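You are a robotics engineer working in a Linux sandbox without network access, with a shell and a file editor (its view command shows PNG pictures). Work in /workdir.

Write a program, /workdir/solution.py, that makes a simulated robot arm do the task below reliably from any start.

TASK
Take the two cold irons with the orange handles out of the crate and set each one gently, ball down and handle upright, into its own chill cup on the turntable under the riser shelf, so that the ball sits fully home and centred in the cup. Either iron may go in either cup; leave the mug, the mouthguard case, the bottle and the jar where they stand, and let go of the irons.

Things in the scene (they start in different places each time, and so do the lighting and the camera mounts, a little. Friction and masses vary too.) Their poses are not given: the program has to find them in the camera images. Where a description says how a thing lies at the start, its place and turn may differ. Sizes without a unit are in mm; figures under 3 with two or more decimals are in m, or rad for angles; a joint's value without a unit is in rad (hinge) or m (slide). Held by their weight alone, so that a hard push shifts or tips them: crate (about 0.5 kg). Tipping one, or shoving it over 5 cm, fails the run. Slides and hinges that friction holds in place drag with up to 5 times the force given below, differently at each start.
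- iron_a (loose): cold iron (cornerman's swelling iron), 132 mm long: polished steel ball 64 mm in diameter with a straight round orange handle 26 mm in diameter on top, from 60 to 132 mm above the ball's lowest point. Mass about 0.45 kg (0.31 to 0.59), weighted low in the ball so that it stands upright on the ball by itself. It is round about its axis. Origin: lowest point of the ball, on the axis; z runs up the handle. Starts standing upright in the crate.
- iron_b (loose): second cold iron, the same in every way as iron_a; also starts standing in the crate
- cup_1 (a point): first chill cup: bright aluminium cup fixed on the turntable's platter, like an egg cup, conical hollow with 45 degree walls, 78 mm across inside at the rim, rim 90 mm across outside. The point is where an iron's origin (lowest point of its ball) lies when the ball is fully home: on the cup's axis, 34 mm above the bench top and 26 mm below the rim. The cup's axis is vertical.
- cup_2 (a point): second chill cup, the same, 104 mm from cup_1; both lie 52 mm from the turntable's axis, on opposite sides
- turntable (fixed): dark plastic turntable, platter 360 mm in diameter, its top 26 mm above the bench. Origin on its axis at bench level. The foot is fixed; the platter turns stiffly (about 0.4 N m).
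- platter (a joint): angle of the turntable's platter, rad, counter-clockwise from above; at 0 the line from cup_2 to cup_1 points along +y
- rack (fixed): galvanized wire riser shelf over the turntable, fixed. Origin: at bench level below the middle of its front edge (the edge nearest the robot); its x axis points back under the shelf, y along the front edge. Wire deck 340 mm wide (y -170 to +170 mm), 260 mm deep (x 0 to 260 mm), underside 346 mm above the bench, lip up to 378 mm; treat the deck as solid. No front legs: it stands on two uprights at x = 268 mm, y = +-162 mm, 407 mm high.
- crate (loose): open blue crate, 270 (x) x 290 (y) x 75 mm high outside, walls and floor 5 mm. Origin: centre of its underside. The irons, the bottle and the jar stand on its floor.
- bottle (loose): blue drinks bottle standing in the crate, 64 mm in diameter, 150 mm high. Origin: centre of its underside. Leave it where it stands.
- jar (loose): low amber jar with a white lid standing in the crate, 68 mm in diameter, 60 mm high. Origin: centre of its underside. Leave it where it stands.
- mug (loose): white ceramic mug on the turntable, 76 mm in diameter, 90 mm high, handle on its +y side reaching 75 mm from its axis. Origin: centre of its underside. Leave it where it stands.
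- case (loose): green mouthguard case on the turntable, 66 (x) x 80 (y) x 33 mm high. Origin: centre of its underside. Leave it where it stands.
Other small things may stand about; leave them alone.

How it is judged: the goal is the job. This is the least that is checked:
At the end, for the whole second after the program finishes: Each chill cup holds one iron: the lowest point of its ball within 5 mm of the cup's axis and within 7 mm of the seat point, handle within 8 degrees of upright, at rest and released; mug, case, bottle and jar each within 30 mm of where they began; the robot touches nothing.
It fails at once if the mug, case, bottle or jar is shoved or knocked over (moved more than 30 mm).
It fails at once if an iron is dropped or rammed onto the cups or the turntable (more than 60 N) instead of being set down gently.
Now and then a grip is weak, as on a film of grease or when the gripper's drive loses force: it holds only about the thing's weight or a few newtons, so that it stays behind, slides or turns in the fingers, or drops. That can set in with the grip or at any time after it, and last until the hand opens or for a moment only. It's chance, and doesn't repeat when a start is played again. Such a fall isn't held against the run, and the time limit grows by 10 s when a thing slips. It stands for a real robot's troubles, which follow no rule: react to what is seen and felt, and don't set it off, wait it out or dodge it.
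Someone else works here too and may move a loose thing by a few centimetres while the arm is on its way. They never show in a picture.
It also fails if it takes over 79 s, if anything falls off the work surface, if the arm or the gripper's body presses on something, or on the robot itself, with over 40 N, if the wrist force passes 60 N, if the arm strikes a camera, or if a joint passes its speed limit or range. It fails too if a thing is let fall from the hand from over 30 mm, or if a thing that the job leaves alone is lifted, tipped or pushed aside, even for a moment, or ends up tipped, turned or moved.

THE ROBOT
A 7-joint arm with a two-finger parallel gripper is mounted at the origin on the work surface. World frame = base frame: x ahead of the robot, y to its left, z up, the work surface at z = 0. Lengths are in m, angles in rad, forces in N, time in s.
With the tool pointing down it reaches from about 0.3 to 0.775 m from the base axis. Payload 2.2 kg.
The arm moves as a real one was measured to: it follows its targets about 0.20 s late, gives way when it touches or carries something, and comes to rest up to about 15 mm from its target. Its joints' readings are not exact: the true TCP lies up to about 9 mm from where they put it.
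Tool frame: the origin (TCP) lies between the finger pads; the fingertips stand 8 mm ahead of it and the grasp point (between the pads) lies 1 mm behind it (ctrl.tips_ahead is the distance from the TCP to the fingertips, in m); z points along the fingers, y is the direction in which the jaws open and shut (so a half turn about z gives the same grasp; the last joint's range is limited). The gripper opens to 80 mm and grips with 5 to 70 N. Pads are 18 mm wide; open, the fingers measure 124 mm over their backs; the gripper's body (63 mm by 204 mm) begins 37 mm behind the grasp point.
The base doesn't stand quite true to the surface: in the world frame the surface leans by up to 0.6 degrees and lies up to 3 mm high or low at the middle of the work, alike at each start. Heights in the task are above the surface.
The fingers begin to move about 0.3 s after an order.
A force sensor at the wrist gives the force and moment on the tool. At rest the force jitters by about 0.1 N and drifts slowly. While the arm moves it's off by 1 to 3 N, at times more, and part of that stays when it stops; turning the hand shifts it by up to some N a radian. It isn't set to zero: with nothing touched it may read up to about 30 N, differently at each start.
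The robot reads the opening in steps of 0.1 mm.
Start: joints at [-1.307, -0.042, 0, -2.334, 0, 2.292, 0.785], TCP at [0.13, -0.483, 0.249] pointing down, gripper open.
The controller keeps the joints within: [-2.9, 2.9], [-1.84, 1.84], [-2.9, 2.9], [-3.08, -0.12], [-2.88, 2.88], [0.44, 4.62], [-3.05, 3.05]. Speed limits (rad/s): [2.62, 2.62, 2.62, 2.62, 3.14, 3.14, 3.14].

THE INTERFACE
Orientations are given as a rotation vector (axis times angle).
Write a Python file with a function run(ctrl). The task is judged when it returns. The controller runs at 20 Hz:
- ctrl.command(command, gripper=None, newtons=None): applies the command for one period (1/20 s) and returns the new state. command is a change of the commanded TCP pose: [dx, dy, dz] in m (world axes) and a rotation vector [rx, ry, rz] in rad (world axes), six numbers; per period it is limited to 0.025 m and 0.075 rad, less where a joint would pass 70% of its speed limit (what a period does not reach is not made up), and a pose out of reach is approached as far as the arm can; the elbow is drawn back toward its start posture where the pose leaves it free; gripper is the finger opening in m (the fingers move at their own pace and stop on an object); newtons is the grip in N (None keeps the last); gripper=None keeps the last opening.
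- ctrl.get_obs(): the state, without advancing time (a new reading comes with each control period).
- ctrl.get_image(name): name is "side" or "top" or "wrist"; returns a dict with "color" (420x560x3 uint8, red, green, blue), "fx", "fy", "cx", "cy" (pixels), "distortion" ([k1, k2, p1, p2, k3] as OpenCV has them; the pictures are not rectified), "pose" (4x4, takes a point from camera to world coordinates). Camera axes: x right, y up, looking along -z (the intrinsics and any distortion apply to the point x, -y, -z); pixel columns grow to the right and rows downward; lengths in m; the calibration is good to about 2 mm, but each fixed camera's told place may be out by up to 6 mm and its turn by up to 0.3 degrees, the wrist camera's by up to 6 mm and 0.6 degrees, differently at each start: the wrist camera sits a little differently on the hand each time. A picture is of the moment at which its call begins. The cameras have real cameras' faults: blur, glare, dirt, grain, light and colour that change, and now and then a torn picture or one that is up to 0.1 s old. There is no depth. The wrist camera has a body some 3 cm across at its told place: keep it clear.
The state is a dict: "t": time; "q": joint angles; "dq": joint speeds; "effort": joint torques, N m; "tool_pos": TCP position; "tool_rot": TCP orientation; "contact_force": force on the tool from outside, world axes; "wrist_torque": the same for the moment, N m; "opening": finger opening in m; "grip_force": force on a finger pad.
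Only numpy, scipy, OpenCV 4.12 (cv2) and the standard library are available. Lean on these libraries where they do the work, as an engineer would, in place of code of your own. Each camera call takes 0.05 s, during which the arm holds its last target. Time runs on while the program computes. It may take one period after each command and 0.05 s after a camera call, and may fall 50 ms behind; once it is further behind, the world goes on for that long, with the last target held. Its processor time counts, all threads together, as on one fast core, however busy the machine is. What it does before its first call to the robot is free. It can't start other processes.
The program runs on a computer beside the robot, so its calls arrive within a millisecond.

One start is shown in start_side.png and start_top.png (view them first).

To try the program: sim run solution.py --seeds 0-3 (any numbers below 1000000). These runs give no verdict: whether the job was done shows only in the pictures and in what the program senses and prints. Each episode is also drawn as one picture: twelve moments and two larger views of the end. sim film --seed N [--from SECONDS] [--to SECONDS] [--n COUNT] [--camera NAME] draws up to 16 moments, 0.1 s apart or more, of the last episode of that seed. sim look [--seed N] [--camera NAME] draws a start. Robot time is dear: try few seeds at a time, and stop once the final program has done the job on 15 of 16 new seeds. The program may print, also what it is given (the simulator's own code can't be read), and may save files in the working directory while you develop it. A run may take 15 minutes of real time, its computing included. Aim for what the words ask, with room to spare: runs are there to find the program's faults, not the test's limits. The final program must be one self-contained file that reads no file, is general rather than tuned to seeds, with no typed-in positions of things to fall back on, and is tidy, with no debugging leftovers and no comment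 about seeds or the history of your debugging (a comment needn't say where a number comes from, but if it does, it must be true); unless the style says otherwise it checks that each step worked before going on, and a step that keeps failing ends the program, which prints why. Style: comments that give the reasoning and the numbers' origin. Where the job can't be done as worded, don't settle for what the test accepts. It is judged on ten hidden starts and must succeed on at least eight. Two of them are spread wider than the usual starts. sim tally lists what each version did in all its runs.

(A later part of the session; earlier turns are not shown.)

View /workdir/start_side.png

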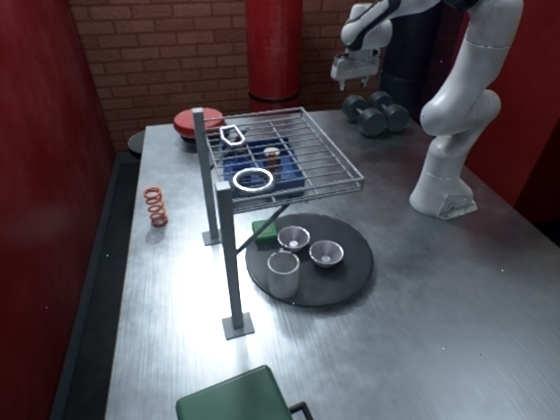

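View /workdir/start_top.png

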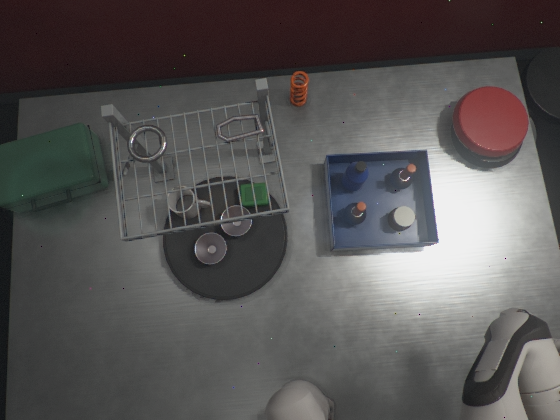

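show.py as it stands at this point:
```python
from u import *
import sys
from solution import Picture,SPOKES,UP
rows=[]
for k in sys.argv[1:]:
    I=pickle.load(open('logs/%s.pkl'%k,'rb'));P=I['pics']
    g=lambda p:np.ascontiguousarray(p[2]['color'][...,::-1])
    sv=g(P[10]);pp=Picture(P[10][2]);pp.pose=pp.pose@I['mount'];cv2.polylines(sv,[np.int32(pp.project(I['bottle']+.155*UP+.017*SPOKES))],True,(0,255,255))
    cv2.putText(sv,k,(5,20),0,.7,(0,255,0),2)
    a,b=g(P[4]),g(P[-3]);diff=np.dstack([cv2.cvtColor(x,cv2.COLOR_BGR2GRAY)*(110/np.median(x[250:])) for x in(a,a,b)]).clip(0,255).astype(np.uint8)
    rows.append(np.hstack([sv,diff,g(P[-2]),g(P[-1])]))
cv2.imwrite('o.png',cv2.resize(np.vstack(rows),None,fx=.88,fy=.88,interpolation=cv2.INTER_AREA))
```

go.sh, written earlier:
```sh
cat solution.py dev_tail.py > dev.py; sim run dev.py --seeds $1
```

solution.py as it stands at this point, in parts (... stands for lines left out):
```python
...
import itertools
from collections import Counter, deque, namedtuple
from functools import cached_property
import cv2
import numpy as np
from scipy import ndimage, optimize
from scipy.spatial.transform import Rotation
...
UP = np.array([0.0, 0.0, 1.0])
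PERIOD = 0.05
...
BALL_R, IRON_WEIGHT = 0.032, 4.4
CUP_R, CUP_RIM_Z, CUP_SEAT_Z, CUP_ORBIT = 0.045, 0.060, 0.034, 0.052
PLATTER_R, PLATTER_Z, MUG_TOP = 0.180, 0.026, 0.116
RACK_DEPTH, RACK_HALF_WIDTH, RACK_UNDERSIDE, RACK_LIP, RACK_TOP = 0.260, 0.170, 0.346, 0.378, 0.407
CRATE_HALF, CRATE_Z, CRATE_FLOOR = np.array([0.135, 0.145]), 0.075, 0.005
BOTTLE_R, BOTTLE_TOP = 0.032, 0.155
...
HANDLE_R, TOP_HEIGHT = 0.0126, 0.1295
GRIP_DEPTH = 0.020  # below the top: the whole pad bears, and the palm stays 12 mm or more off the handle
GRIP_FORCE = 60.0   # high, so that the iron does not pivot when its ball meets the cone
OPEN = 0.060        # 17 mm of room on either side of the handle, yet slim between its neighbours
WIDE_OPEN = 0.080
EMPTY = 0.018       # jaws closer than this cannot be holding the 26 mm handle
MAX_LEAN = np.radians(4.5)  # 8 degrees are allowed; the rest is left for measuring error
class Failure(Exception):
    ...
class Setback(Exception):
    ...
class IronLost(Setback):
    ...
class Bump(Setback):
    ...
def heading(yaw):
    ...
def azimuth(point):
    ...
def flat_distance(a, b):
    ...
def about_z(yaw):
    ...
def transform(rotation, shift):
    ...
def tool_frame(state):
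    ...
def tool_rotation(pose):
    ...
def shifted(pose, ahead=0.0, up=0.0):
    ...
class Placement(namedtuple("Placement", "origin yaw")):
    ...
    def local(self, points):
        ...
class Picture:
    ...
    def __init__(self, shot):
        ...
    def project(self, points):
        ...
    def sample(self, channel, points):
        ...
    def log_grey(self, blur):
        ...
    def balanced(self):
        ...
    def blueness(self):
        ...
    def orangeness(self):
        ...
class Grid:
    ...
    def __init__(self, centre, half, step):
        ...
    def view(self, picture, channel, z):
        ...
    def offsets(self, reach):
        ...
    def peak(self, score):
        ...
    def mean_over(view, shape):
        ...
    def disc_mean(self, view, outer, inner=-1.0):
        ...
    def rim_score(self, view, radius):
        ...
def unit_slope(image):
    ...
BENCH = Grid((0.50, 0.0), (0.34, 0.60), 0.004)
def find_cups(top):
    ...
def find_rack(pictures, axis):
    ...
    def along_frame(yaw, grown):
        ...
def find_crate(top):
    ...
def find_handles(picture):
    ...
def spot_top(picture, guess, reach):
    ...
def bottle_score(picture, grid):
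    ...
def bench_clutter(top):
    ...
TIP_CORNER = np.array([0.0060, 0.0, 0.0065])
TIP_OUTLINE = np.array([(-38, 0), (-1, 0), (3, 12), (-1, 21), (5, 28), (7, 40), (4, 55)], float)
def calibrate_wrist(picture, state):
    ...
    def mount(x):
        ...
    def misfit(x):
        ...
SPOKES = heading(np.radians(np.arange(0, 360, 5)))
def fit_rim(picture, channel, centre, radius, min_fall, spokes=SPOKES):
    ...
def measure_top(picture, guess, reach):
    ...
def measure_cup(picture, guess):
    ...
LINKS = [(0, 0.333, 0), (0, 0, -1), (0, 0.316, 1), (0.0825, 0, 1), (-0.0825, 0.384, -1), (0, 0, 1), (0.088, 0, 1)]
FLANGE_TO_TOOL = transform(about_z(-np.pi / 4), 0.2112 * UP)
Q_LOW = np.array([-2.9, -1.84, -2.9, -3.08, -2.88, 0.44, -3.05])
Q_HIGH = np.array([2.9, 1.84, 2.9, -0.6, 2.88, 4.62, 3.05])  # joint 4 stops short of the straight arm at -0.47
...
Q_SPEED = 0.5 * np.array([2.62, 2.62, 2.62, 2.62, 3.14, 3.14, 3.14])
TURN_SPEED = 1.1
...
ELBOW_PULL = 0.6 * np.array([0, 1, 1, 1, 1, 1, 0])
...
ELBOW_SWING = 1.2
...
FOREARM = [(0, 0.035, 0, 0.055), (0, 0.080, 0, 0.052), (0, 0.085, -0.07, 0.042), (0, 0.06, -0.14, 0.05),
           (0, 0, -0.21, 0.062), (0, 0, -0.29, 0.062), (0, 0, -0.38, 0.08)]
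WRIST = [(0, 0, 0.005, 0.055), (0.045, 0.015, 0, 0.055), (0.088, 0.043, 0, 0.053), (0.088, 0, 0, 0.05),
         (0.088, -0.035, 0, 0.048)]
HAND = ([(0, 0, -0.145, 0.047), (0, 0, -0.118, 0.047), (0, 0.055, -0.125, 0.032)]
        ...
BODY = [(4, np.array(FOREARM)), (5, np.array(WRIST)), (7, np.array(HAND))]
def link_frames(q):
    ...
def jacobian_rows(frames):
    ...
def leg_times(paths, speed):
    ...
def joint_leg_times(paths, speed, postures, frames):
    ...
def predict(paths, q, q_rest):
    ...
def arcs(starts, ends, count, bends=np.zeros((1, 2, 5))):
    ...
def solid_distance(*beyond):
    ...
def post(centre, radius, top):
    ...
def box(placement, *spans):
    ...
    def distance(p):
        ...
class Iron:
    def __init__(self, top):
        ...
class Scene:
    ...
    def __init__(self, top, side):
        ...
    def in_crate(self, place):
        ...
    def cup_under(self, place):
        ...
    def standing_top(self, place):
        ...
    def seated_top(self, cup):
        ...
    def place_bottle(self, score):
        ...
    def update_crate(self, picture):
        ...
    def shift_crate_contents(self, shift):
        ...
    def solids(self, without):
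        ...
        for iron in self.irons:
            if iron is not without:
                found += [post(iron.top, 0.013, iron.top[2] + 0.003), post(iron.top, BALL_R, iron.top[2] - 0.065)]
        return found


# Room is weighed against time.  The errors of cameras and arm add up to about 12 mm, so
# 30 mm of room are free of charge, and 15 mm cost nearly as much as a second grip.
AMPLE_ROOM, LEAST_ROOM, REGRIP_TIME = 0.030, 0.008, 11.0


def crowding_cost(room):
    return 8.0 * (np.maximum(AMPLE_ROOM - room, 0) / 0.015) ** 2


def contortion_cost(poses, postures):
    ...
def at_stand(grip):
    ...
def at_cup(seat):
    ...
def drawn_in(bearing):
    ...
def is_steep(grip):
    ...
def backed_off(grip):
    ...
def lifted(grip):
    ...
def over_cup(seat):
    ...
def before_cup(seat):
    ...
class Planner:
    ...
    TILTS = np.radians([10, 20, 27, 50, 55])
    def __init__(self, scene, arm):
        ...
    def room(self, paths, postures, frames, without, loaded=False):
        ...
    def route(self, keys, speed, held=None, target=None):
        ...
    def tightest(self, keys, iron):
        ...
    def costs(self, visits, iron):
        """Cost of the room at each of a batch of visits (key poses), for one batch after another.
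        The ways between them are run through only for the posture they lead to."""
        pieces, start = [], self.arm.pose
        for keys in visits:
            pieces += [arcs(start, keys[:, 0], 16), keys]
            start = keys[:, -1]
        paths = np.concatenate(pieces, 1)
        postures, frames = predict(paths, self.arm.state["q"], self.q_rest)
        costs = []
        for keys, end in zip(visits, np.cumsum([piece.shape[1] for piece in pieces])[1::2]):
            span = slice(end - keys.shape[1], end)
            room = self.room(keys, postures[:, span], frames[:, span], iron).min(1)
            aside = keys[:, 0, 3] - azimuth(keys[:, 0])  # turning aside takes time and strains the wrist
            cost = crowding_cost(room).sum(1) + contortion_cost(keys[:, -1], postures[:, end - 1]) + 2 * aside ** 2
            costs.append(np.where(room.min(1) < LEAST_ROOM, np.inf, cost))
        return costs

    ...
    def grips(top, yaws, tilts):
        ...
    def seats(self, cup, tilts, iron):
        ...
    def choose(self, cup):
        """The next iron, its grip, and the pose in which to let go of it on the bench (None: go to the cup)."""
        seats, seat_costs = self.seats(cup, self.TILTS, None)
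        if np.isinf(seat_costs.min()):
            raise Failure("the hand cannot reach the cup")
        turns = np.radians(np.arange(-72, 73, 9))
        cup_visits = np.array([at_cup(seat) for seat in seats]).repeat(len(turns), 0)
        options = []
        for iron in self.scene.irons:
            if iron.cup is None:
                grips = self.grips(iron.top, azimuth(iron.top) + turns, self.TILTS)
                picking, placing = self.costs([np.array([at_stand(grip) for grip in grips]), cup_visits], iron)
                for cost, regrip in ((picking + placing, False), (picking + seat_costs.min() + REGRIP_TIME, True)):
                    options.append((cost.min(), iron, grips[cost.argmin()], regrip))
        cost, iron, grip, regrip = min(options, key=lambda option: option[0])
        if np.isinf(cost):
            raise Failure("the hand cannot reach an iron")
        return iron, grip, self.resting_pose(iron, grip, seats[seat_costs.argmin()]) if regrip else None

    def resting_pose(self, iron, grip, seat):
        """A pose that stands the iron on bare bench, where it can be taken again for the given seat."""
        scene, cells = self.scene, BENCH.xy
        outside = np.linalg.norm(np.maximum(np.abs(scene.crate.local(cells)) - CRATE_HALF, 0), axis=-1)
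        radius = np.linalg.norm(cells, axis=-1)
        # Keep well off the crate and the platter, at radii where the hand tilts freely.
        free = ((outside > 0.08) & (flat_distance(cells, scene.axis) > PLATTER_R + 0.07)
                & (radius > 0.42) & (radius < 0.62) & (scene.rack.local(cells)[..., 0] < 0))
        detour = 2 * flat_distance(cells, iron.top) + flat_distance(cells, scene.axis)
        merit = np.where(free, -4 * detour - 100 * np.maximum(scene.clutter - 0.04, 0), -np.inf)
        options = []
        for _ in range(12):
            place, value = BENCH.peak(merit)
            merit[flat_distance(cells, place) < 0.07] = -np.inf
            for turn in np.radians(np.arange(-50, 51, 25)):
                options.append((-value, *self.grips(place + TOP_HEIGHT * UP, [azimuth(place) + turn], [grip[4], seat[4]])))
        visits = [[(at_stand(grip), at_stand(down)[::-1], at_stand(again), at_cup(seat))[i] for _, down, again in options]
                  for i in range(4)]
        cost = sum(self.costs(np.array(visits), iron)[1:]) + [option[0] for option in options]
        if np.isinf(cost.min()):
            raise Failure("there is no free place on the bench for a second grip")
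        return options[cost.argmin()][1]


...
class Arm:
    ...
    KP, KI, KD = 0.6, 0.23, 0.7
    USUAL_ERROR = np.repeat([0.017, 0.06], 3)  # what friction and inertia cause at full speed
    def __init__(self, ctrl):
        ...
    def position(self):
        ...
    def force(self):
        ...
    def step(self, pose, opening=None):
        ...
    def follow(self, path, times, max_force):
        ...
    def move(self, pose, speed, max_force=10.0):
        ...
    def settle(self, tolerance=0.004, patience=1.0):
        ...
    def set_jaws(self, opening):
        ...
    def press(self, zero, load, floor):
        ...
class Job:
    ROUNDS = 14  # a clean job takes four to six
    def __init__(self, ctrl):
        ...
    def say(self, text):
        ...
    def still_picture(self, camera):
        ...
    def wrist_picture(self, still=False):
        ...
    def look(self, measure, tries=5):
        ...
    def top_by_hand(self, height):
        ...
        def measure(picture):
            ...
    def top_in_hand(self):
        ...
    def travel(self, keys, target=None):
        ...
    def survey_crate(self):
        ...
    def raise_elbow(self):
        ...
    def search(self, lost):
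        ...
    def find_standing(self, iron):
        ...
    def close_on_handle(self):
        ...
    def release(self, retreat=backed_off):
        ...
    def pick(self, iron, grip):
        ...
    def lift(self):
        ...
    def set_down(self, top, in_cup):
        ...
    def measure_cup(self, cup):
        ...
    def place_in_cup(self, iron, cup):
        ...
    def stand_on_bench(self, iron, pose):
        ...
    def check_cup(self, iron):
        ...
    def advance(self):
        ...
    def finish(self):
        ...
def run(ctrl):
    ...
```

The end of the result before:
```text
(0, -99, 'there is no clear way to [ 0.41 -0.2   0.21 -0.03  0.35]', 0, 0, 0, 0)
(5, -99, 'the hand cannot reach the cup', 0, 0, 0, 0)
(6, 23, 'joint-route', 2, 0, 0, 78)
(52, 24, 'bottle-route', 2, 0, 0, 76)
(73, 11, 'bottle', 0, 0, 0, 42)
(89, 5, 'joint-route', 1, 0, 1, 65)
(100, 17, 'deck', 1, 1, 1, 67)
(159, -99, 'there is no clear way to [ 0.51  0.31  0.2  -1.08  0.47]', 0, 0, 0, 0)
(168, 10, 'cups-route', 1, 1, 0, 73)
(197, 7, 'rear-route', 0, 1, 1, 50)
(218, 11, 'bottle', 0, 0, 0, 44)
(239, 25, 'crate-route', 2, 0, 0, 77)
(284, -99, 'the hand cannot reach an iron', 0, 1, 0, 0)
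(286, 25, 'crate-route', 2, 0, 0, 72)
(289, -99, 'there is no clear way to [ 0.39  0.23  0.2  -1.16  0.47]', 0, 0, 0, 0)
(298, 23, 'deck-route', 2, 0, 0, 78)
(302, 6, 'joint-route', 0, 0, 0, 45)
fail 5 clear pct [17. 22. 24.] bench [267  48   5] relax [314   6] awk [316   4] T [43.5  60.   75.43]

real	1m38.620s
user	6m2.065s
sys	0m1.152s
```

```bash
cd /workdir; python3 - <<'E'
s=open('solution.py').read()
def rep(a,b):
    global s
    assert s.count(a)==1,a
    s=s.replace(a,b)
rep("costs.append(np.where(room.min(1) < LEAST_ROOM, np.inf, cost))","costs.append(cost + BLOCKED * (room.min(1) < LEAST_ROOM))")
rep("0.030, 0.008, 11.0\n","0.030, 0.008, 13.0\nBLOCKED = 1e4  # added to the cost of what has less than the least room\n")
rep("and 15 mm cost nearly as much as a second grip.","and 12 mm cost nearly as much as a second grip.")
rep("if np.isinf(seat_costs.min()):","if seat_costs.min() > BLOCKED:")
rep("if np.isinf(cost):","if cost > BLOCKED:")
rep("if np.isinf(cost.min()):","if cost.min() > BLOCKED:")
open('solution.py','w').write(s)
E
python3 mc.py v 0 5 159 289; mv logs/* old;  sh go.sh 6,11,10,12,13,14;  python3 show.py $(ls logs | grep pkl | cut -d. -f1)
```

View /workdir/o.png

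```text
0 axis [0.53 0.25 0.06] rack -0.17410207496120342 [array([0.04, 0.05]), array([ 0.01, -0.06])] irons [array([ 0.67, -0.1 ]), array([ 0.59, -0.23])] bottle [ 0.55 -0.11  0.  ]
   [c0.07 1.5s 40reach z0.40 40reach q[-0.56 -0.12  0.31 -2.11  0.05  2.31  0.75]]
  cup 0 [ 0.59 -0.23  0.11  0.72  0.87] [63. 50.] None
   [c0.06 2.7s 33joint z0.40 28floor q[-0.47  0.87 -0.33 -1.39 -1.86  4.34  1.82]]
  seat [ 0.55  0.3   0.14 -0.17  0.87] [1.5]
   [c0.12 3.1s 25crate z0.24 30rear q[ 0.97  0.51 -0.02 -2.1   1.64  3.9   0.06]]
  cup 1 [ 0.67 -0.1   0.11  0.33  0.35] [27. 20.] [ 0.41 -0.2   0.11 -0.03  0.35]
   [c0.54 2.6s 39iron z0.40 -5joint q[ 2.49 -1.62 -1.19 -1.01  1.33  4.65 -2.37]]
(0, -99, 'there is no clear way to [ 0.41 -0.2   0.21 -0.03  0.35]', 0, 0, 0, 0)
5 axis [0.63 0.24 0.06] rack -0.20935438555862965 [array([0.02, 0.05]), array([ 0.  , -0.05])] irons [array([ 0.45, -0.21]), array([ 0.39, -0.09])] bottle [ 0.5  -0.05  0.  ]
   [c0.05 1.3s 40reach z0.40 40reach q[-0.51 -0.58  0.22 -2.53  0.17  2.27  0.65]]
  cup 0 [ 0.39 -0.09  0.11  0.41  0.87] [36. 50.] None
   [c0.19 2.1s 25joint z0.40 23joint q[-0.04 -0.34 -0.25 -2.85  1.78  2.68 -1.56]]
  seat [0.65 0.29 0.14 0.49 0.87] [10067.46]
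   [c0.20 3.0s 25crate z0.36 30rear q[ 0.2   0.43  0.17 -2.33 -0.12  3.62  0.76]]
  cup 1 [ 0.45 -0.21  0.11 -0.12  0.87] [18. 50.] None
   [c0.06 1.3s 35joint z0.24 29crate q[-0.91  0.16  0.2  -2.75 -0.72  3.81  0.96]]
  seat [0.61 0.19 0.14 0.14 0.87] [0.06]
   [c0.06 2.3s 25crate z0.31 31rear q[ 0.55  0.31 -0.1  -2.54  0.41  3.73  0.67]]
(5, 23, 'joint', 0, 0, 0, 45)
159 axis [0.58 0.21 0.06] rack -0.20550890441192304 [array([ 0.08, -0.03]), array([-0.01,  0.03])] irons [array([ 0.57, -0.22]), array([ 0.7 , -0.11])] bottle [ 0.59 -0.11  0.  ]
   [c0.05 1.4s 40reach z0.40 40reach q[-0.59 -0.08  0.3  -2.07  0.04  2.3   0.76]]
  cup 0 [ 0.57 -0.22  0.11  0.42  0.87] [45. 50.] None
   [c0.05 2.2s 40reach z0.40 27floor q[-0.62  0.61 -0.1  -1.83 -1.76  3.98  1.74]]
  seat [ 0.61  0.17  0.14 -0.21  0.87] [7.35]
   [c0.11 2.7s 25crate z0.24 26deck q[ 1.08  0.46 -0.44 -2.31  1.26  3.65  0.36]]
  cup 1 [ 0.7  -0.11  0.11  0.31  0.47] [27. 27.] None
   [c0.53 2.4s 23deck z0.40 5joint q[ 2.59 -1.67 -0.98 -0.8   1.15  4.58 -2.53]]
  seat [0.54 0.25 0.14 0.32 0.47] [10231.15]
(159, -99, 'there is no clear way to [0.48 0.22 0.2  0.32 0.47]', 0, 0, 0, 0)
289 axis [0.46 0.2  0.06] rack -0.2920754699485469 [array([0.06, 0.04]), array([-0.  , -0.04])] irons [array([ 0.52, -0.09]), array([ 0.57, -0.23])] bottle [ 0.46 -0.27  0.  ]
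   [c0.04 1.2s 40reach z0.40 40reach q[-0.61 -0.51  0.21 -2.47  0.15  2.28  0.67]]
  cup 0 [ 0.52 -0.09  0.11  0.61  0.87] [45. 50.] None
   [c0.12 2.3s 30bottle z0.44 20bottle q[-0.73  0.42  0.14 -2.22 -1.71  3.89  1.48]]
  seat [0.51 0.23 0.14 0.06 0.87] [6.67]
   [c0.49 2.9s 21joint z0.22 28deck q[ 1.02  0.23 -0.22 -2.7   0.88  3.83  0.61]]
  cup 1 [ 0.57 -0.23  0.11  0.24  0.47] [36. 27.] None
   [c0.51 2.8s 28joint z0.20 25bottle q[-0.06  0.72 -0.72 -1.56 -2.07  4.07  2.46]]
  seat [0.42 0.17 0.14 0.58 0.47] [10405.37]
(289, -99, 'there is no clear way to [0.36 0.13 0.2  0.58 0.47]', 0, 0, 0, 0)
seed 6: ran (49.67 s, 0.92 s of it while the program computed)
  peaks (forces smoothed over 0.04 s; joint_speed as a share of its limit): {'wrist_N': 8.37, 'joint_speed': 0.68}
  printed:
      3.1 s  taking the iron at (0.487, -0.201), tilt 50 degrees, to cup 1
     24.6 s  iron in cup 1 leans 1.5 degrees
     24.7 s  taking the iron at (0.573, -0.070), tilt 20 degrees, to cup 2
     48.2 s  iron in cup 2 leans 0.7 degrees
     48.2 s  both irons are home
    log 296271 trim 16 47 tight ['27', '17', '23', '13']
seed 11: ran (62.25 s, 0.7 s of it while the program computed)
  peaks (forces smoothed over 0.04 s; joint_speed as a share of its limit): {'wrist_N': 6.87, 'joint_speed': 0.69}
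  printed:
      3.7 s  taking the iron at (0.657, -0.220), tilt 50 degrees, to cup 1
     24.5 s  iron in cup 1 leans 0.9 degrees
     24.6 s  taking the iron at (0.689, -0.076), tilt 10 degrees, to the bench
     41.6 s  taking the iron at (0.500, -0.360), tilt 50 degrees, to cup 2
     60.7 s  iron in cup 2 leans 0.3 degrees
     60.7 s  both irons are home
    log 311939 trim 22 79 tight ['26', '26', '18', '39', '30']
seed 10: ran (44.58 s, 0.38 s of it while the program computed)
  peaks (forces smoothed over 0.04 s; joint_speed as a share of its limit): {'wrist_N': 8.64, 'joint_speed': 0.65}
  printed:
      3.8 s  taking the iron at (0.472, 0.054), tilt 50 degrees, to cup 1
     22.6 s  iron in cup 1 leans 1.5 degrees
     22.7 s  taking the iron at (0.454, 0.158), tilt 27 degrees, to cup 2
     43.1 s  iron in cup 2 leans 1.3 degrees
     43.1 s  both irons are home
    log 296948 trim 16 40 tight ['22', '17', '27', '29']
seed 12: ran (67.53 s, 0.63 s of it while the program computed)
  peaks (forces smoothed over 0.04 s; joint_speed as a share of its limit): {'wrist_N': 6.26, 'joint_speed': 0.67}
  printed:
      4.3 s  taking the iron at (0.561, 0.294), tilt 50 degrees, to cup 1
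     27.4 s  iron in cup 1 leans 1.0 degrees
     27.6 s  taking the iron at (0.635, 0.158), tilt 10 degrees, to the bench
     46.1 s  taking the iron at (0.368, 0.388), tilt 50 degrees, to cup 2
     66.0 s  iron in cup 2 leans 1.3 degrees
     66.0 s  both irons are home
    log 308926 trim 17 39 tight ['23', '17', '31', '40', '33']
seed 13: ran (61.46 s, 0.41 s of it while the program computed)
  peaks (forces smoothed over 0.04 s; joint_speed as a share of its limit): {'wrist_N': 7.35, 'joint_speed': 0.56}
  printed:
      4.3 s  taking the iron at (0.454, 0.264), tilt 55 degrees, to cup 1
     25.2 s  iron in cup 1 leans 4.6 degrees
     38.6 s  iron in cup 1 leans 1.0 degrees
     38.6 s  taking the iron at (0.558, 0.176), tilt 27 degrees, to cup 2
     60.0 s  iron in cup 2 leans 1.2 degrees
     60.0 s  both irons are home
    log 324672 trim 19 48 tight ['26', '17', '20', '19']
seed 14: ran (44.25 s, 0.35 s of it while the program computed)
  peaks (forces smoothed over 0.04 s; joint_speed as a share of its limit): {'wrist_N': 7.76, 'joint_speed': 0.53}
  printed:
      4.1 s  taking the iron at (0.462, 0.263), tilt 50 degrees, to cup 1
     23.4 s  iron in cup 1 leans 0.2 degrees
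     23.4 s  taking the iron at (0.519, 0.151), tilt 50 degrees, to cup 2
     42.8 s  iron in cup 2 leans 0.4 degrees
     42.8 s  both irons are home
    log 329830 trim 15 37 tight ['29', '28', '30', '30']
seed 6 drawn, picture: /workdir/pics/film_34_6.png
seed 10 drawn, picture: /workdir/pics/film_34_10.png
seed 11 drawn, picture: /workdir/pics/film_34_11.png
seed 12 drawn, picture: /workdir/pics/film_34_12.png
seed 13 drawn, picture: /workdir/pics/film_34_13.png
seed 14 drawn, picture: /workdir/pics/film_34_14.png
6 run
```

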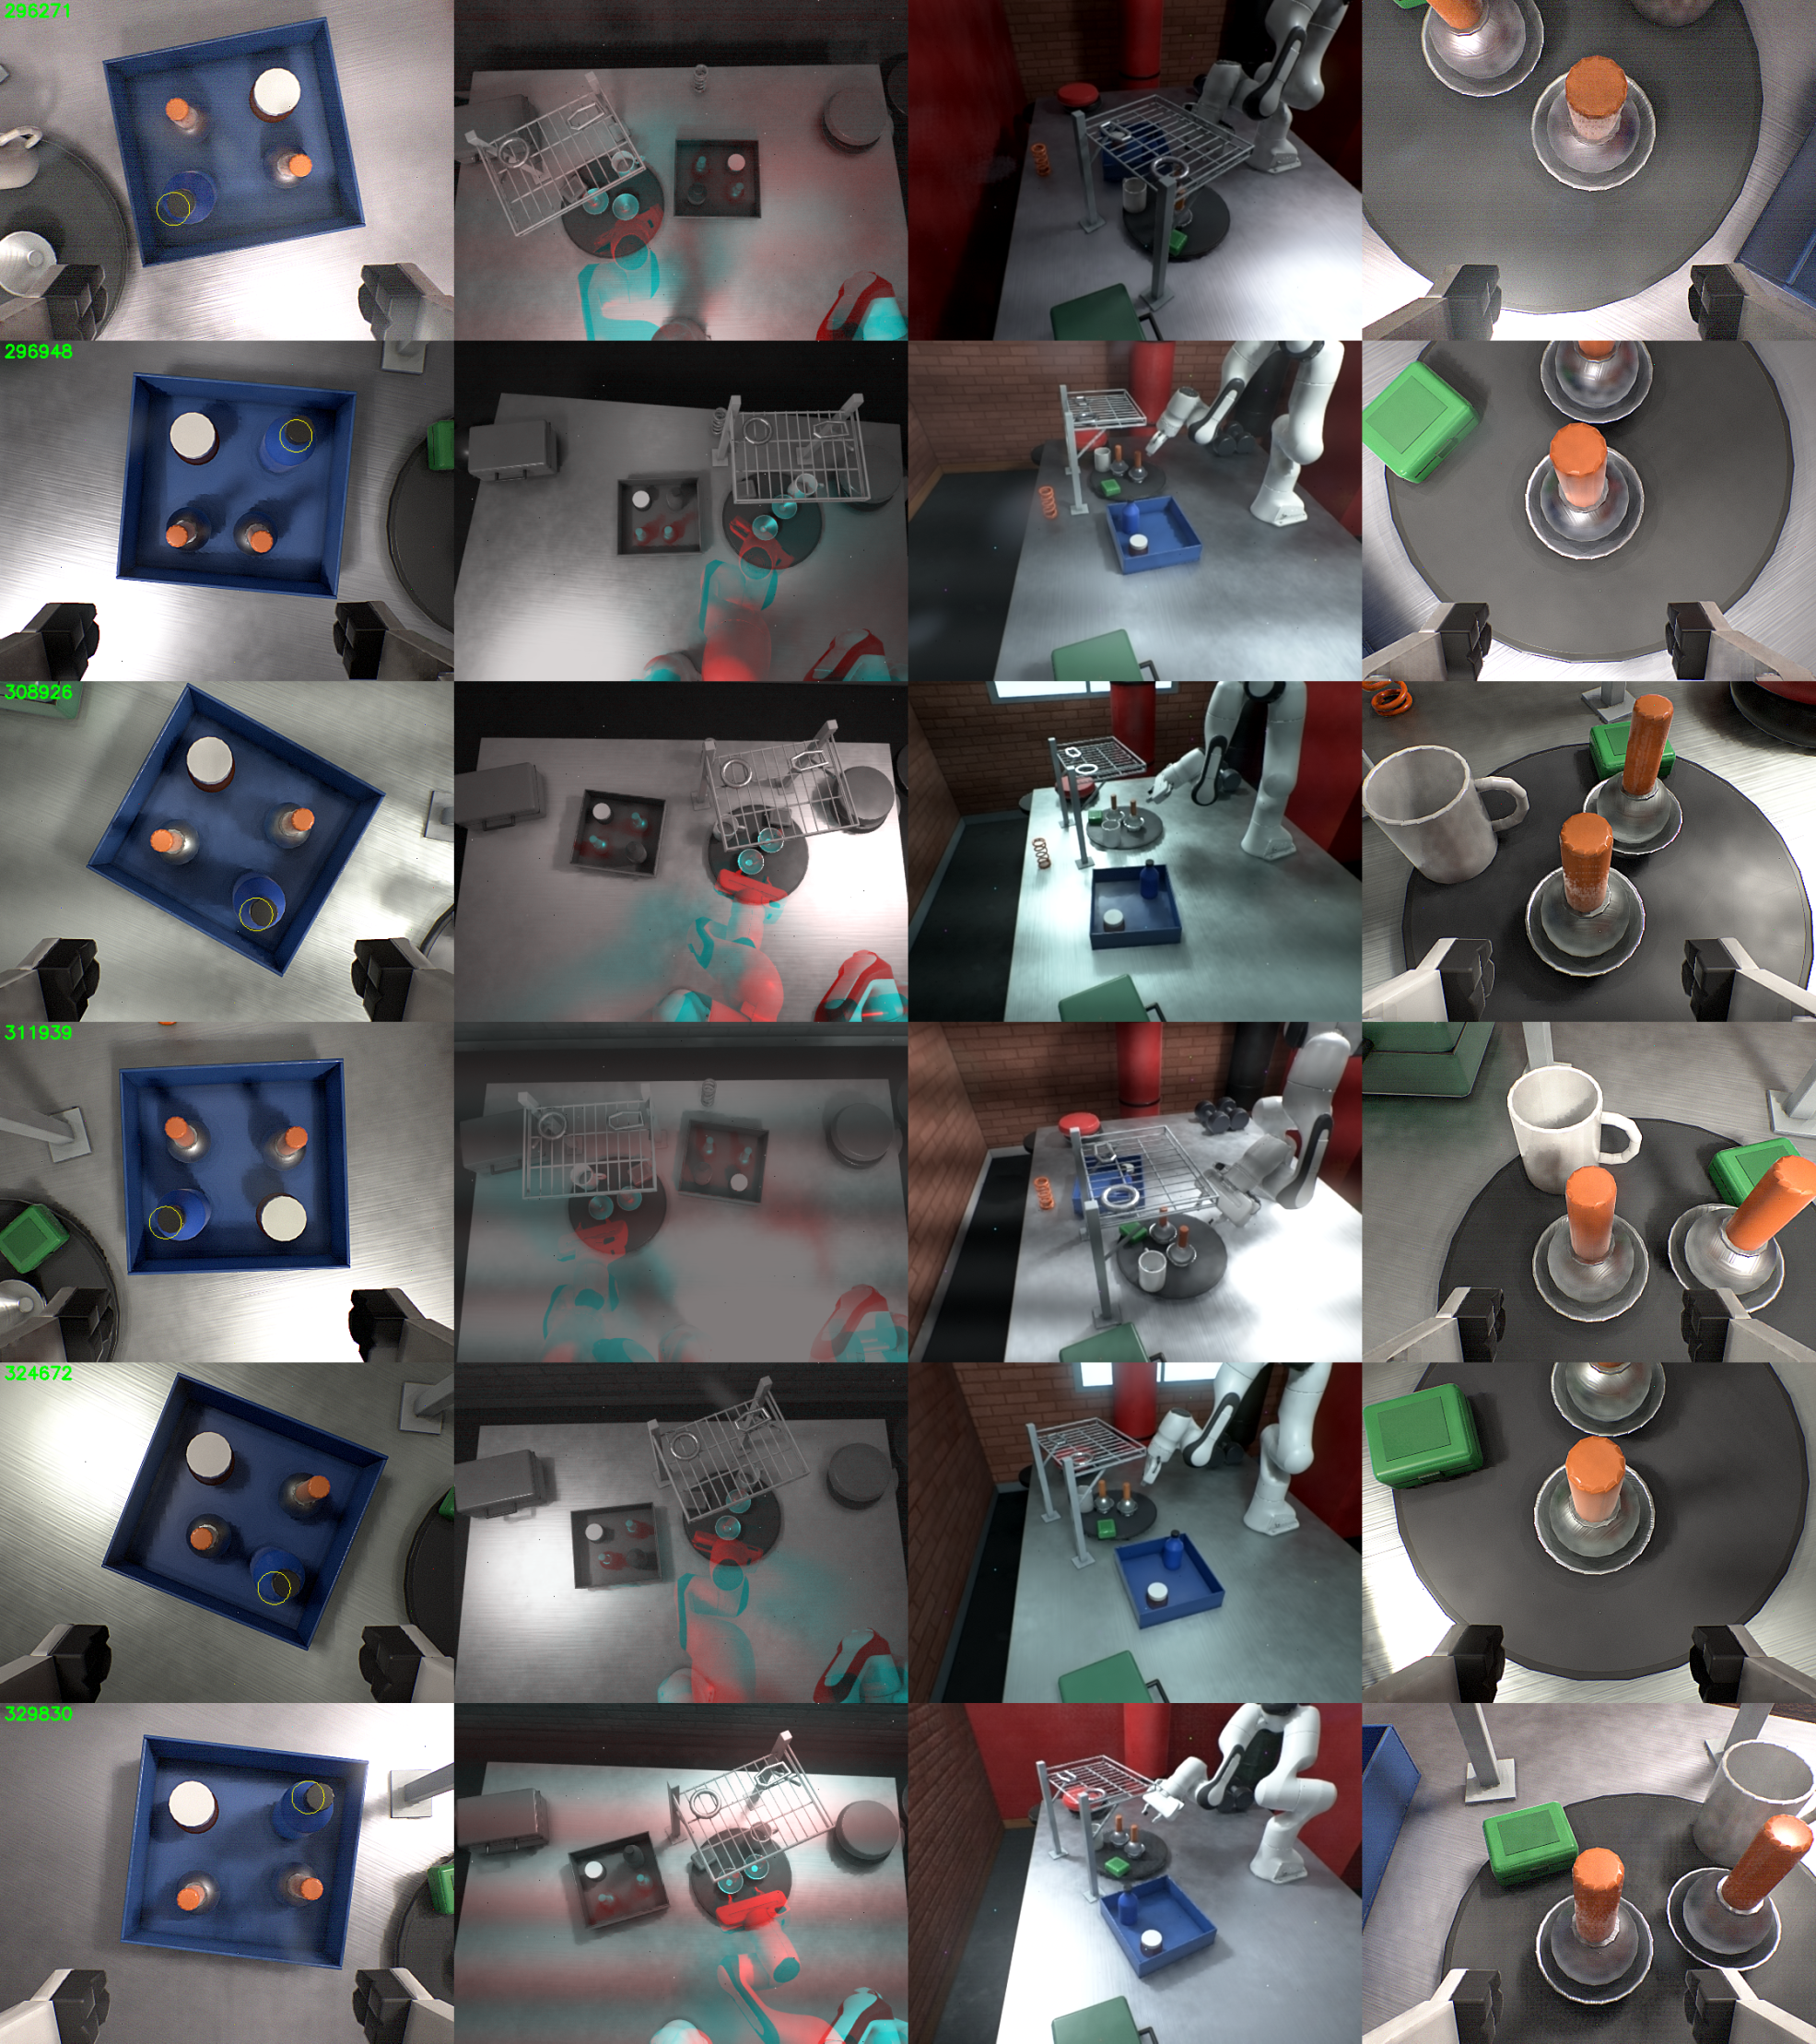

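```bash
cd /workdir && wc -l solution.py && sed -n 1,420p solution.py
```

```bash
cd /workdir && sed -n 420,850p solution.py
```

```bash
cd /workdir && sed -n 850,1300p solution.py; cat dev_tail.py go.sh
```

```text
1235 solution.py
"""Move two cold irons from a crate into the chill cups under a riser shelf.

With the tool pointing down the wrist stands higher than the shelf, so the hand
holds the upright handle with its fingers tilted forward, jaws level.  An iron is
round, so the hand may turn about the vertical between crate and cup, but the
tilt must stay.  If no tilt suits both ends, the iron is stood on the open bench
and taken again.

The fixed cameras give the layout, the wrist camera the last millimetres, and the
force sensor brings the ball home in the cone.  Units are m, rad, N and s.  A
"pose" is the array [x, y, z, yaw, tilt] of the TCP.
"""
import itertools
from collections import Counter, deque, namedtuple
from functools import cached_property

import cv2
import numpy as np
from scipy import ndimage, optimize
from scipy.spatial.transform import Rotation

cv2.setNumThreads(1)  # the time of all threads is charged, so more of them gain nothing

UP = np.array([0.0, 0.0, 1.0])
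PERIOD = 0.05

# Sizes from the task description.
BALL_R, IRON_WEIGHT = 0.032, 4.4
CUP_R, CUP_RIM_Z, CUP_SEAT_Z, CUP_ORBIT = 0.045, 0.060, 0.034, 0.052
PLATTER_R, PLATTER_Z, MUG_TOP = 0.180, 0.026, 0.116
RACK_DEPTH, RACK_HALF_WIDTH, RACK_UNDERSIDE, RACK_LIP, RACK_TOP = 0.260, 0.170, 0.346, 0.378, 0.407
CRATE_HALF, CRATE_Z, CRATE_FLOOR = np.array([0.135, 0.145]), 0.075, 0.005
BOTTLE_R, BOTTLE_TOP = 0.032, 0.155

# An iron is located by its "top", the centre of the handle's upper outline.  The
# handle is faceted and chamfered, so in wrist pictures that outline measures a
# little less than the stated 13 mm radius and 132 mm height.
HANDLE_R, TOP_HEIGHT = 0.0126, 0.1295

GRIP_DEPTH = 0.020  # below the top: the whole pad bears, and the palm stays 12 mm or more off the handle
GRIP_FORCE = 60.0   # high, so that the iron does not pivot when its ball meets the cone
OPEN = 0.060        # 17 mm of room on either side of the handle, yet slim between its neighbours
WIDE_OPEN = 0.080
EMPTY = 0.018       # jaws closer than this cannot be holding the 26 mm handle
MAX_LEAN = np.radians(4.5)  # 8 degrees are allowed; the rest is left for measuring error


class Failure(Exception):
    """The job cannot go on."""


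class Setback(Exception):
    """A step did not work, the hand is empty, and another try makes sense."""


class IronLost(Setback):
    """An iron is no longer where it was thought to be."""


class Bump(Setback):
    """The arm met something unexpected and has backed off."""


# ---------------------------------------------------------------- geometry

def heading(yaw):
    return np.stack([np.cos(yaw), np.sin(yaw), np.zeros_like(yaw)], -1)


def azimuth(point):
    return np.arctan2(point[..., 1], point[..., 0])


def flat_distance(a, b):
    return np.linalg.norm(a[..., :2] - b[..., :2], axis=-1)


def about_z(yaw):
    return Rotation.from_rotvec(yaw * UP).as_matrix()


def transform(rotation, shift):
    frame = np.eye(4)
    frame[:3, :3], frame[:3, 3] = rotation, shift
    return frame


def tool_frame(state):
    return transform(Rotation.from_rotvec(state["tool_rot"]).as_matrix(), state["tool_pos"])


def tool_rotation(pose):
    """Fingers tilted from straight down toward the yaw; tool x (the camera's side) is uppermost."""
    ahead, sin, cos = heading(pose[..., 3]), np.sin(pose[..., 4:]), np.cos(pose[..., 4:])
    return np.stack([cos * ahead + sin * UP, heading(pose[..., 3] - np.pi / 2), sin * ahead - cos * UP], -1)


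def shifted(pose, ahead=0.0, up=0.0):
    return np.r_[pose[:3] + ahead * heading(pose[3]) + up * UP, pose[3:]]


class Placement(namedtuple("Placement", "origin yaw")):
    """Where a thing stands on the bench."""

    def local(self, points):
        """Bench-plane coordinates of world points in the thing's own frame."""
        return (points[..., :2] - self.origin[:2]) @ about_z(self.yaw)[:2, :2]


# ---------------------------------------------------------------- pictures

class Picture:
    """A colour image with its calibration."""

    def __init__(self, shot):
        self.rgb = np.float32(shot["color"])
        self.pose = np.array(shot["pose"])
        self.focal = np.array([shot["fx"], shot["fy"]])
        self.centre = np.array([shot["cx"], shot["cy"]])
        self.distortion = shot["distortion"]

    def project(self, points):
        """Pixels of world points.  (cv2.projectPoints also builds a Jacobian: too slow for whole maps.)"""
        local = (points - self.pose[:3, 3]) @ self.pose[:3, :3]
        depth = np.maximum(-local[..., 2], 1e-3)
        # The lens polynomial means nothing far outside the field of view.
        x, y = np.clip(local[..., 0] / depth, -1, 1), np.clip(-local[..., 1] / depth, -1, 1)
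        k1, k2, p1, p2, k3 = self.distortion
        r2 = x * x + y * y
        gain = 1 + r2 * (k1 + r2 * (k2 + r2 * k3))
        bent = np.stack([x * gain + 2 * p1 * x * y + p2 * (r2 + 2 * x * x),
                         y * gain + 2 * p2 * x * y + p1 * (r2 + 2 * y * y)], -1)
        return bent * self.focal + self.centre

    def sample(self, channel, points):
        """Values of a channel at a 2-D array of world points; zero outside the picture."""
        return cv2.remap(channel, np.float32(self.project(points)), None, cv2.INTER_LINEAR)

    def log_grey(self, blur):
        """Steps in log brightness do not depend on the exposure; the offset damps grain in the dark."""
        return np.log(cv2.GaussianBlur(cv2.cvtColor(self.rgb, cv2.COLOR_RGB2GRAY), (0, 0), blur) + 10)

    @cached_property
    def balanced(self):
        """Red, green and blue, with the light's tint taken from the greyish pixels (mostly bench)."""
        sparse = self.rgb[::6, ::6].reshape(-1, 3) + 1
        level = sparse.mean(1)
        greyish = (np.ptp(sparse, axis=1) < 0.3 * level) & (sparse.max(1) < 245) & (level > 30)
        tint = np.median((sparse / level[:, None])[greyish], axis=0) if greyish.sum() > 600 else np.ones(3)
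        return cv2.split(cv2.GaussianBlur(self.rgb, (0, 0), 0.8) / np.float32(tint))

    def blueness(self):
        red, _, blue = self.balanced
        return (blue - red) / (blue + red + 16)

    def orangeness(self):
        """About 0.5 on a handle, also where overexposure turns it yellow; zero on grey, red and green."""
        red, green, blue = self.balanced
        warmth = np.minimum(red - blue, 2.5 * (green - blue)) - 2 * np.maximum(green - red - 15, 0)
        return np.maximum(warmth / (red + 30) - 0.03, 0)


class Grid:
    """Bird's-eye cells.  A picture resampled at a known height shows things at that
    height in their true place and size, so that plain templates find them."""

    def __init__(self, centre, half, step):
        self.step = step
        axes = [c + step * np.arange(-round(h / step), round(h / step) + 1) for c, h in zip(centre, half)]
        self.xy = np.stack(np.meshgrid(*axes, indexing="ij"), -1)

    def view(self, picture, channel, z):
        return picture.sample(channel, np.dstack([self.xy, np.full(self.xy.shape[:2], z)]))

    def offsets(self, reach):
        return Grid((0, 0), (reach, reach), self.step).xy

    def peak(self, score):
        index = np.unravel_index(np.argmax(score), score.shape)
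        return np.append(self.xy[index], 0.0), float(score[index])

    @staticmethod
    def mean_over(view, shape):
        return cv2.filter2D(view, -1, np.float32(shape / shape.sum()))

    def disc_mean(self, view, outer, inner=-1.0):
        radius = np.linalg.norm(self.offsets(outer), axis=-1)
        return self.mean_over(view, (radius <= outer) & (radius > inner))

    def rim_score(self, view, radius):
        """Share of a circle about each cell across which the view darkens outward."""
        slope = unit_slope(view)
        offsets = self.offsets(radius + 2 * self.step)
        distance = np.linalg.norm(offsets, axis=-1) + 1e-9
        band = np.exp(-0.5 * ((distance - radius) / (0.7 * self.step)) ** 2)
        inward = np.float32(-offsets * (band / band.sum() / distance)[..., None])
        return sum(cv2.filter2D(slope[..., i], -1, inward[..., i]) for i in range(2))


def unit_slope(image):
    """Gradient (rows, columns), of length near 1 at any real edge, so that glare cannot outvote shape."""
    slope = np.stack(np.gradient(image), -1)
    return slope / (np.linalg.norm(slope, axis=-1, keepdims=True) + 0.05)


# Everything the arm can reach in front of it.
BENCH = Grid((0.50, 0.0), (0.34, 0.60), 0.004)


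def find_cups(top):
    """Rim centres of two bright discs lying opposite each other on a dark one."""
    grey = top.log_grey(0.7)
    platter = -BENCH.rim_score(BENCH.view(top, grey, PLATTER_Z), PLATTER_R)
    platter = cv2.dilate(platter, np.ones((3, 3)))  # one cell of slack between the two heights
    cup = BENCH.rim_score(BENCH.view(top, grey, CUP_RIM_Z), CUP_R)
    fits = []
    for angle in np.radians(np.arange(0, 180, 4)):
        arms = np.outer([1, -1], CUP_ORBIT * heading(angle))
        pair = sum(cv2.warpAffine(cup, np.float32([[1, 0, y], [0, 1, x]]), cup.shape[::-1])
                   for x, y, _ in arms / BENCH.step)
        axis, score = BENCH.peak(platter + pair)
        fits.append((score, axis + arms + CUP_RIM_Z * UP))
    score, cups = max(fits, key=lambda fit: fit[0])
    if score < 0.9:  # three clean circles give about 2
        raise Failure("the turntable and its cups are not to be seen")
    return list(cups)


def find_rack(pictures, axis):
    """The shelf's frame: thin bright lines at two heights, with no more wires outside them."""
    grid, origins = Grid(axis[:2], (0.52, 0.52), 0.004), Grid(axis[:2], (0.10, 0.10), 0.004)
    view = 0
    for picture in pictures:
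        wires = np.minimum(cv2.morphologyEx(picture.log_grey(0.6), cv2.MORPH_TOPHAT, np.ones((7, 7))), 0.3)
        view = view + grid.view(picture, wires, RACK_UNDERSIDE + 0.004) + grid.view(picture, wires, RACK_LIP - 0.003)
    size = len(origins.xy)

    def along_frame(yaw, grown):
        signs = np.array([[-1, -1], [-1, 1], [1, 1], [1, -1]])
        corners = signs * [RACK_DEPTH / 2 + grown, RACK_HALF_WIDTH + grown] + [RACK_DEPTH / 2, 0]
        points = np.linspace(corners, np.roll(corners, 1, 0), 20, endpoint=False).reshape(-1, 2)
        cells = np.int32(np.rint((origins.xy[0, 0] + points @ about_z(yaw)[:2, :2].T - grid.xy[0, 0]) / grid.step))
        return sum(view[i:i + size, j:j + size] for i, j in cells) / len(cells)

    # The front edge faces the robot.  A fit that is one wire (28 mm) off has the true frame outside it.
    fits = [(*origins.peak(along_frame(yaw, 0) - 0.7 * along_frame(yaw, 0.028)), yaw)
            for yaw in azimuth(axis) + np.radians(np.arange(-70, 70, 1.5))]
    origin, score, yaw = max(fits, key=lambda fit: fit[1])
    if score < 0.15:
        raise Failure("the shelf is not to be seen")
    return Placement(origin, yaw)


def find_crate(top):
    """A rectangle that is blue just inside its edge and not just outside."""
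    grid = Grid(BENCH.xy.mean((0, 1)), np.ptp(BENCH.xy, axis=(0, 1)) / 2, 0.008)
    view = np.clip(grid.view(top, top.blueness(), CRATE_Z), 0, 0.2)
    fits = []
    for yaw in np.radians(np.arange(-90, 90, 4)):
        beyond = (np.abs(grid.offsets(0.24) @ about_z(yaw)[:2, :2]) - CRATE_HALF).max(-1)
        inside, outside = (grid.mean_over(view, np.abs(beyond - middle) < 0.015) for middle in (-0.015, 0.015))
        fits.append((*grid.peak(inside - outside), yaw))
    origin, score, yaw = max(fits, key=lambda fit: fit[1])
    if score < 0.03:
        raise Failure("the crate is not to be seen")
    return Placement(origin, yaw)


def find_handles(picture):
    """Places of slim upright orange things, clearest first."""
    orange = picture.orangeness()
    # These heights cut the handle whether the iron stands on the bench or in a cup.
    views = [BENCH.view(picture, orange, z) for z in (0.095, 0.110, 0.125)]
    score = BENCH.disc_mean(sum(views) / 3, 0.010) - BENCH.disc_mean(views[1], 0.045, 0.030)
    places = []
    for _ in range(10):
        place, strength = BENCH.peak(score)
        if strength < 0.12:  # handles give about 0.3, the amber jar and the mug's shadows up to 0.1
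            break
        places.append(place)
        score[flat_distance(BENCH.xy, place) < 0.055] = 0  # two balls cannot stand closer
    return places


def spot_top(picture, guess, reach):
    """Rough top of the handle within reach of the guess in a wrist picture, and how clearly it shows."""
    grid = Grid(guess[:2], (reach + 0.022, reach + 0.022), 0.0015)
    view = grid.view(picture, picture.orangeness(), guess[2])
    # The top is the handle's widest part in the picture, and has the least orange around it.
    score = grid.disc_mean(view, 0.012) - 0.7 * grid.disc_mean(view, 0.021, 0.015)
    centre, strength = grid.peak(np.where(flat_distance(grid.xy, guess) < reach, score, -1))
    return centre + guess[2] * UP, strength


def bottle_score(picture, grid):
    """High where a black cap sits on a body of deeper blue than the crate."""
    blue = np.maximum(picture.blueness(), 0)
    at_cap = grid.view(picture, blue, BOTTLE_TOP)
    cap = grid.disc_mean(at_cap, 0.026, 0.018) - grid.disc_mean(at_cap, 0.012)
    # The crate's green lies a third of the way from its red to its blue, the bottle's much nearer the red.
    red, green, deep = picture.balanced
    violet = np.clip((deep - green) / np.maximum(deep - red, 12) - 0.7, 0, 0.2)
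    body = sum(grid.disc_mean(grid.view(picture, violet, z), 0.029, 0.018) for z in (0.06, 0.10))
    return cap + body


def bench_clutter(top):
    """Strength of the sharpest edge within 8 cm of each bench cell; bare bench has none."""
    view = cv2.GaussianBlur(BENCH.view(top, top.log_grey(1.5), 0.03), (0, 0), 1.0)
    return cv2.dilate(np.hypot(*np.gradient(view)), cv2.getStructuringElement(cv2.MORPH_ELLIPSE, (41, 41)))


# ---------------------------------------------------------------- wrist camera

# Measured in wrist pictures: the inner corner of a fingertip's silhouette in the tool
# frame (y is half the opening), and the left tip's outline from that corner in pixels.
TIP_CORNER = np.array([0.0060, 0.0, 0.0065])
TIP_OUTLINE = np.array([(-38, 0), (-1, 0), (3, 12), (-1, 21), (5, 28), (7, 40), (4, 55)], float)


def calibrate_wrist(picture, state):
    """Correction to the wrist camera's told pose, from where the open fingertips appear."""
    tool, told = tool_frame(state), picture.pose
    corners = (TIP_CORNER + np.outer([-0.5, 0.5], [0, state["opening"], 0])) @ tool[:3, :3].T + tool[:3, 3]
    slope = unit_slope(picture.log_grey(1.2))[..., ::-1]
    shifts = Grid((0, 0), (36, 36), 1).xy.reshape(-1, 2)  # 6 mm and 0.6 degrees make under 36 pixels
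    seen = []
    for expected, mirror in zip(picture.project(corners), ([1, 1], [-1, 1])):
        votes = []
        for a, b in zip(TIP_OUTLINE, TIP_OUTLINE[1:]):
            length = np.linalg.norm(b - a)
            outward = np.array([b[1] - a[1], a[0] - b[0]]) / length * mirror
            for point in np.linspace(a, b, int(length / 2)) * mirror:
                column, row = np.int32(np.rint(expected + point + shifts)).T
                votes.append(slope[np.minimum(row, len(slope) - 1), column] @ outward)
        score = np.mean(votes, 0)
        if score.max() < 0.4:
            raise Failure("the wrist camera does not see the fingertips")
        seen.append(expected + shifts[np.argmax(score)])

    def mount(x):
        return transform(Rotation.from_rotvec(x[3:]).as_matrix(), x[:3])

    def misfit(x):
        # Two points leave the pose open; the spread of the stated errors (limit / sqrt 3) settles the rest.
        picture.pose = told @ mount(x)
        return np.r_[(picture.project(corners) - seen).ravel(), x[:3] / 0.0035, x[3:] / 0.006]

    return mount(optimize.least_squares(misfit, np.zeros(6), x_scale=0.005).x)


SPOKES = heading(np.radians(np.arange(0, 360, 5)))


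def fit_rim(picture, channel, centre, radius, min_fall, spokes=SPOKES):
    """Centre of a level circle across which the channel falls outward, or None.
    The apparent size gives the distance along the line of sight."""
    eye = picture.pose[:3, 3]
    for reach in (0.006, 0.004, 0.003):
        radii = radius + np.linspace(-reach, reach, 49)
        profile = picture.sample(channel, centre + spokes[:, None] * radii[:, None])
        span = round(0.0008 / (radii[1] - radii[0]))  # a blurred edge is some 1.6 mm wide
        fall = profile[:, :-2 * span] - profile[:, 2 * span:]
        edge = centre + spokes * radii[span + np.argmax(fall, 1), None]
        pixels = picture.project(edge)
        in_view = ((pixels > 6) & (pixels < np.array(channel.shape[::-1]) - 7)).all(1)
        points = edge[in_view & (fall.max(1) > min_fall), :2]
        if len(points) < 20:
            return None
        fit = optimize.least_squares(lambda x: np.linalg.norm(points - x[:2], axis=1) - x[2], [*centre[:2], radius],
                                     loss="cauchy", f_scale=0.0004, x_scale=radius, max_nfev=15)
        centre = eye + (np.append(fit.x[:2], centre[2]) - eye) * radius / fit.x[2]
    return centre if np.sum(np.abs(fit.fun) < 0.0007) >= 20 else None


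def measure_top(picture, guess, reach):
    """Top of the handle that is within reach of the guess, or None."""
    centre, strength = spot_top(picture, guess, reach)
    if strength < 0.06:
        return None
    # Between the tangents from the camera's foot the outline is the shaft's, not the top's.
    to_eye = (picture.pose[:3, 3] - centre) * [1, 1, 0]
    spokes = SPOKES[SPOKES @ to_eye < HANDLE_R + 0.05 * np.linalg.norm(to_eye)]
    # Red minus blue is linear in the mix of handle and background, so blur does not shift its edge.
    red, _, blue = picture.balanced
    top = fit_rim(picture, red - blue, centre, HANDLE_R, 10, spokes)
    return top if top is not None and abs(top[2] - guess[2]) < 0.035 else None


def measure_cup(picture, guess):
    """Centre of the cup's rim near the guess, or None."""
    grey = picture.log_grey(1.0)
    grid = Grid(guess[:2], (0.08, 0.08), 0.002)
    score = grid.rim_score(grid.view(picture, grey, guess[2]), CUP_R)
    # The guess may be out by the top camera's error (12 mm at most) plus the arm's (9 mm).
    centre, _ = grid.peak(np.where(flat_distance(grid.xy, guess) < 0.025, score, -1))
    rim = fit_rim(picture, grey, centre + guess[2] * UP, CUP_R, 0.15)
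    return rim if rim is not None and abs(rim[2] - CUP_RIM_Z) < 0.02 else None


# ---------------------------------------------------------------- arm model

# Franka's modified DH table (a, d, twist in quarter turns), which reproduces the
# reported TCP with this flange-to-tool transform.
LINKS = [(0, 0.333, 0), (0, 0, -1), (0, 0.316, 1), (0.0825, 0, 1), (-0.0825, 0.384, -1), (0, 0, 1), (0.088, 0, 1)]
FLANGE_TO_TOOL = transform(about_z(-np.pi / 4), 0.2112 * UP)
Q_LOW = np.array([-2.9, -1.84, -2.9, -3.08, -2.88, 0.44, -3.05])
Q_HIGH = np.array([2.9, 1.84, 2.9, -0.6, 2.88, 4.62, 3.05])  # joint 4 stops short of the straight arm at -0.47
# The controller cuts a step short at 70% of the speed limits; plan for half.
Q_SPEED = 0.5 * np.array([2.62, 2.62, 2.62, 2.62, 3.14, 3.14, 3.14])
TURN_SPEED = 1.1
# Rate (1/s) at which the controller draws each joint to its start value, fitted to logged motion.
ELBOW_PULL = 0.6 * np.array([0, 1, 1, 1, 1, 1, 0])

# Joint 3 beyond this means an elbow swung far aside; reaching out from there runs joints 1 and 3 into their limits.
ELBOW_SWING = 1.2

# The moving parts as spheres (x, y, z, radius) in their link's frame.  The forearm's and
# wrist's were checked against pictures of the arm; the hand's follow the description.
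FOREARM = [(0, 0.035, 0, 0.055), (0, 0.080, 0, 0.052), (0, 0.085, -0.07, 0.042), (0, 0.06, -0.14, 0.05),
```

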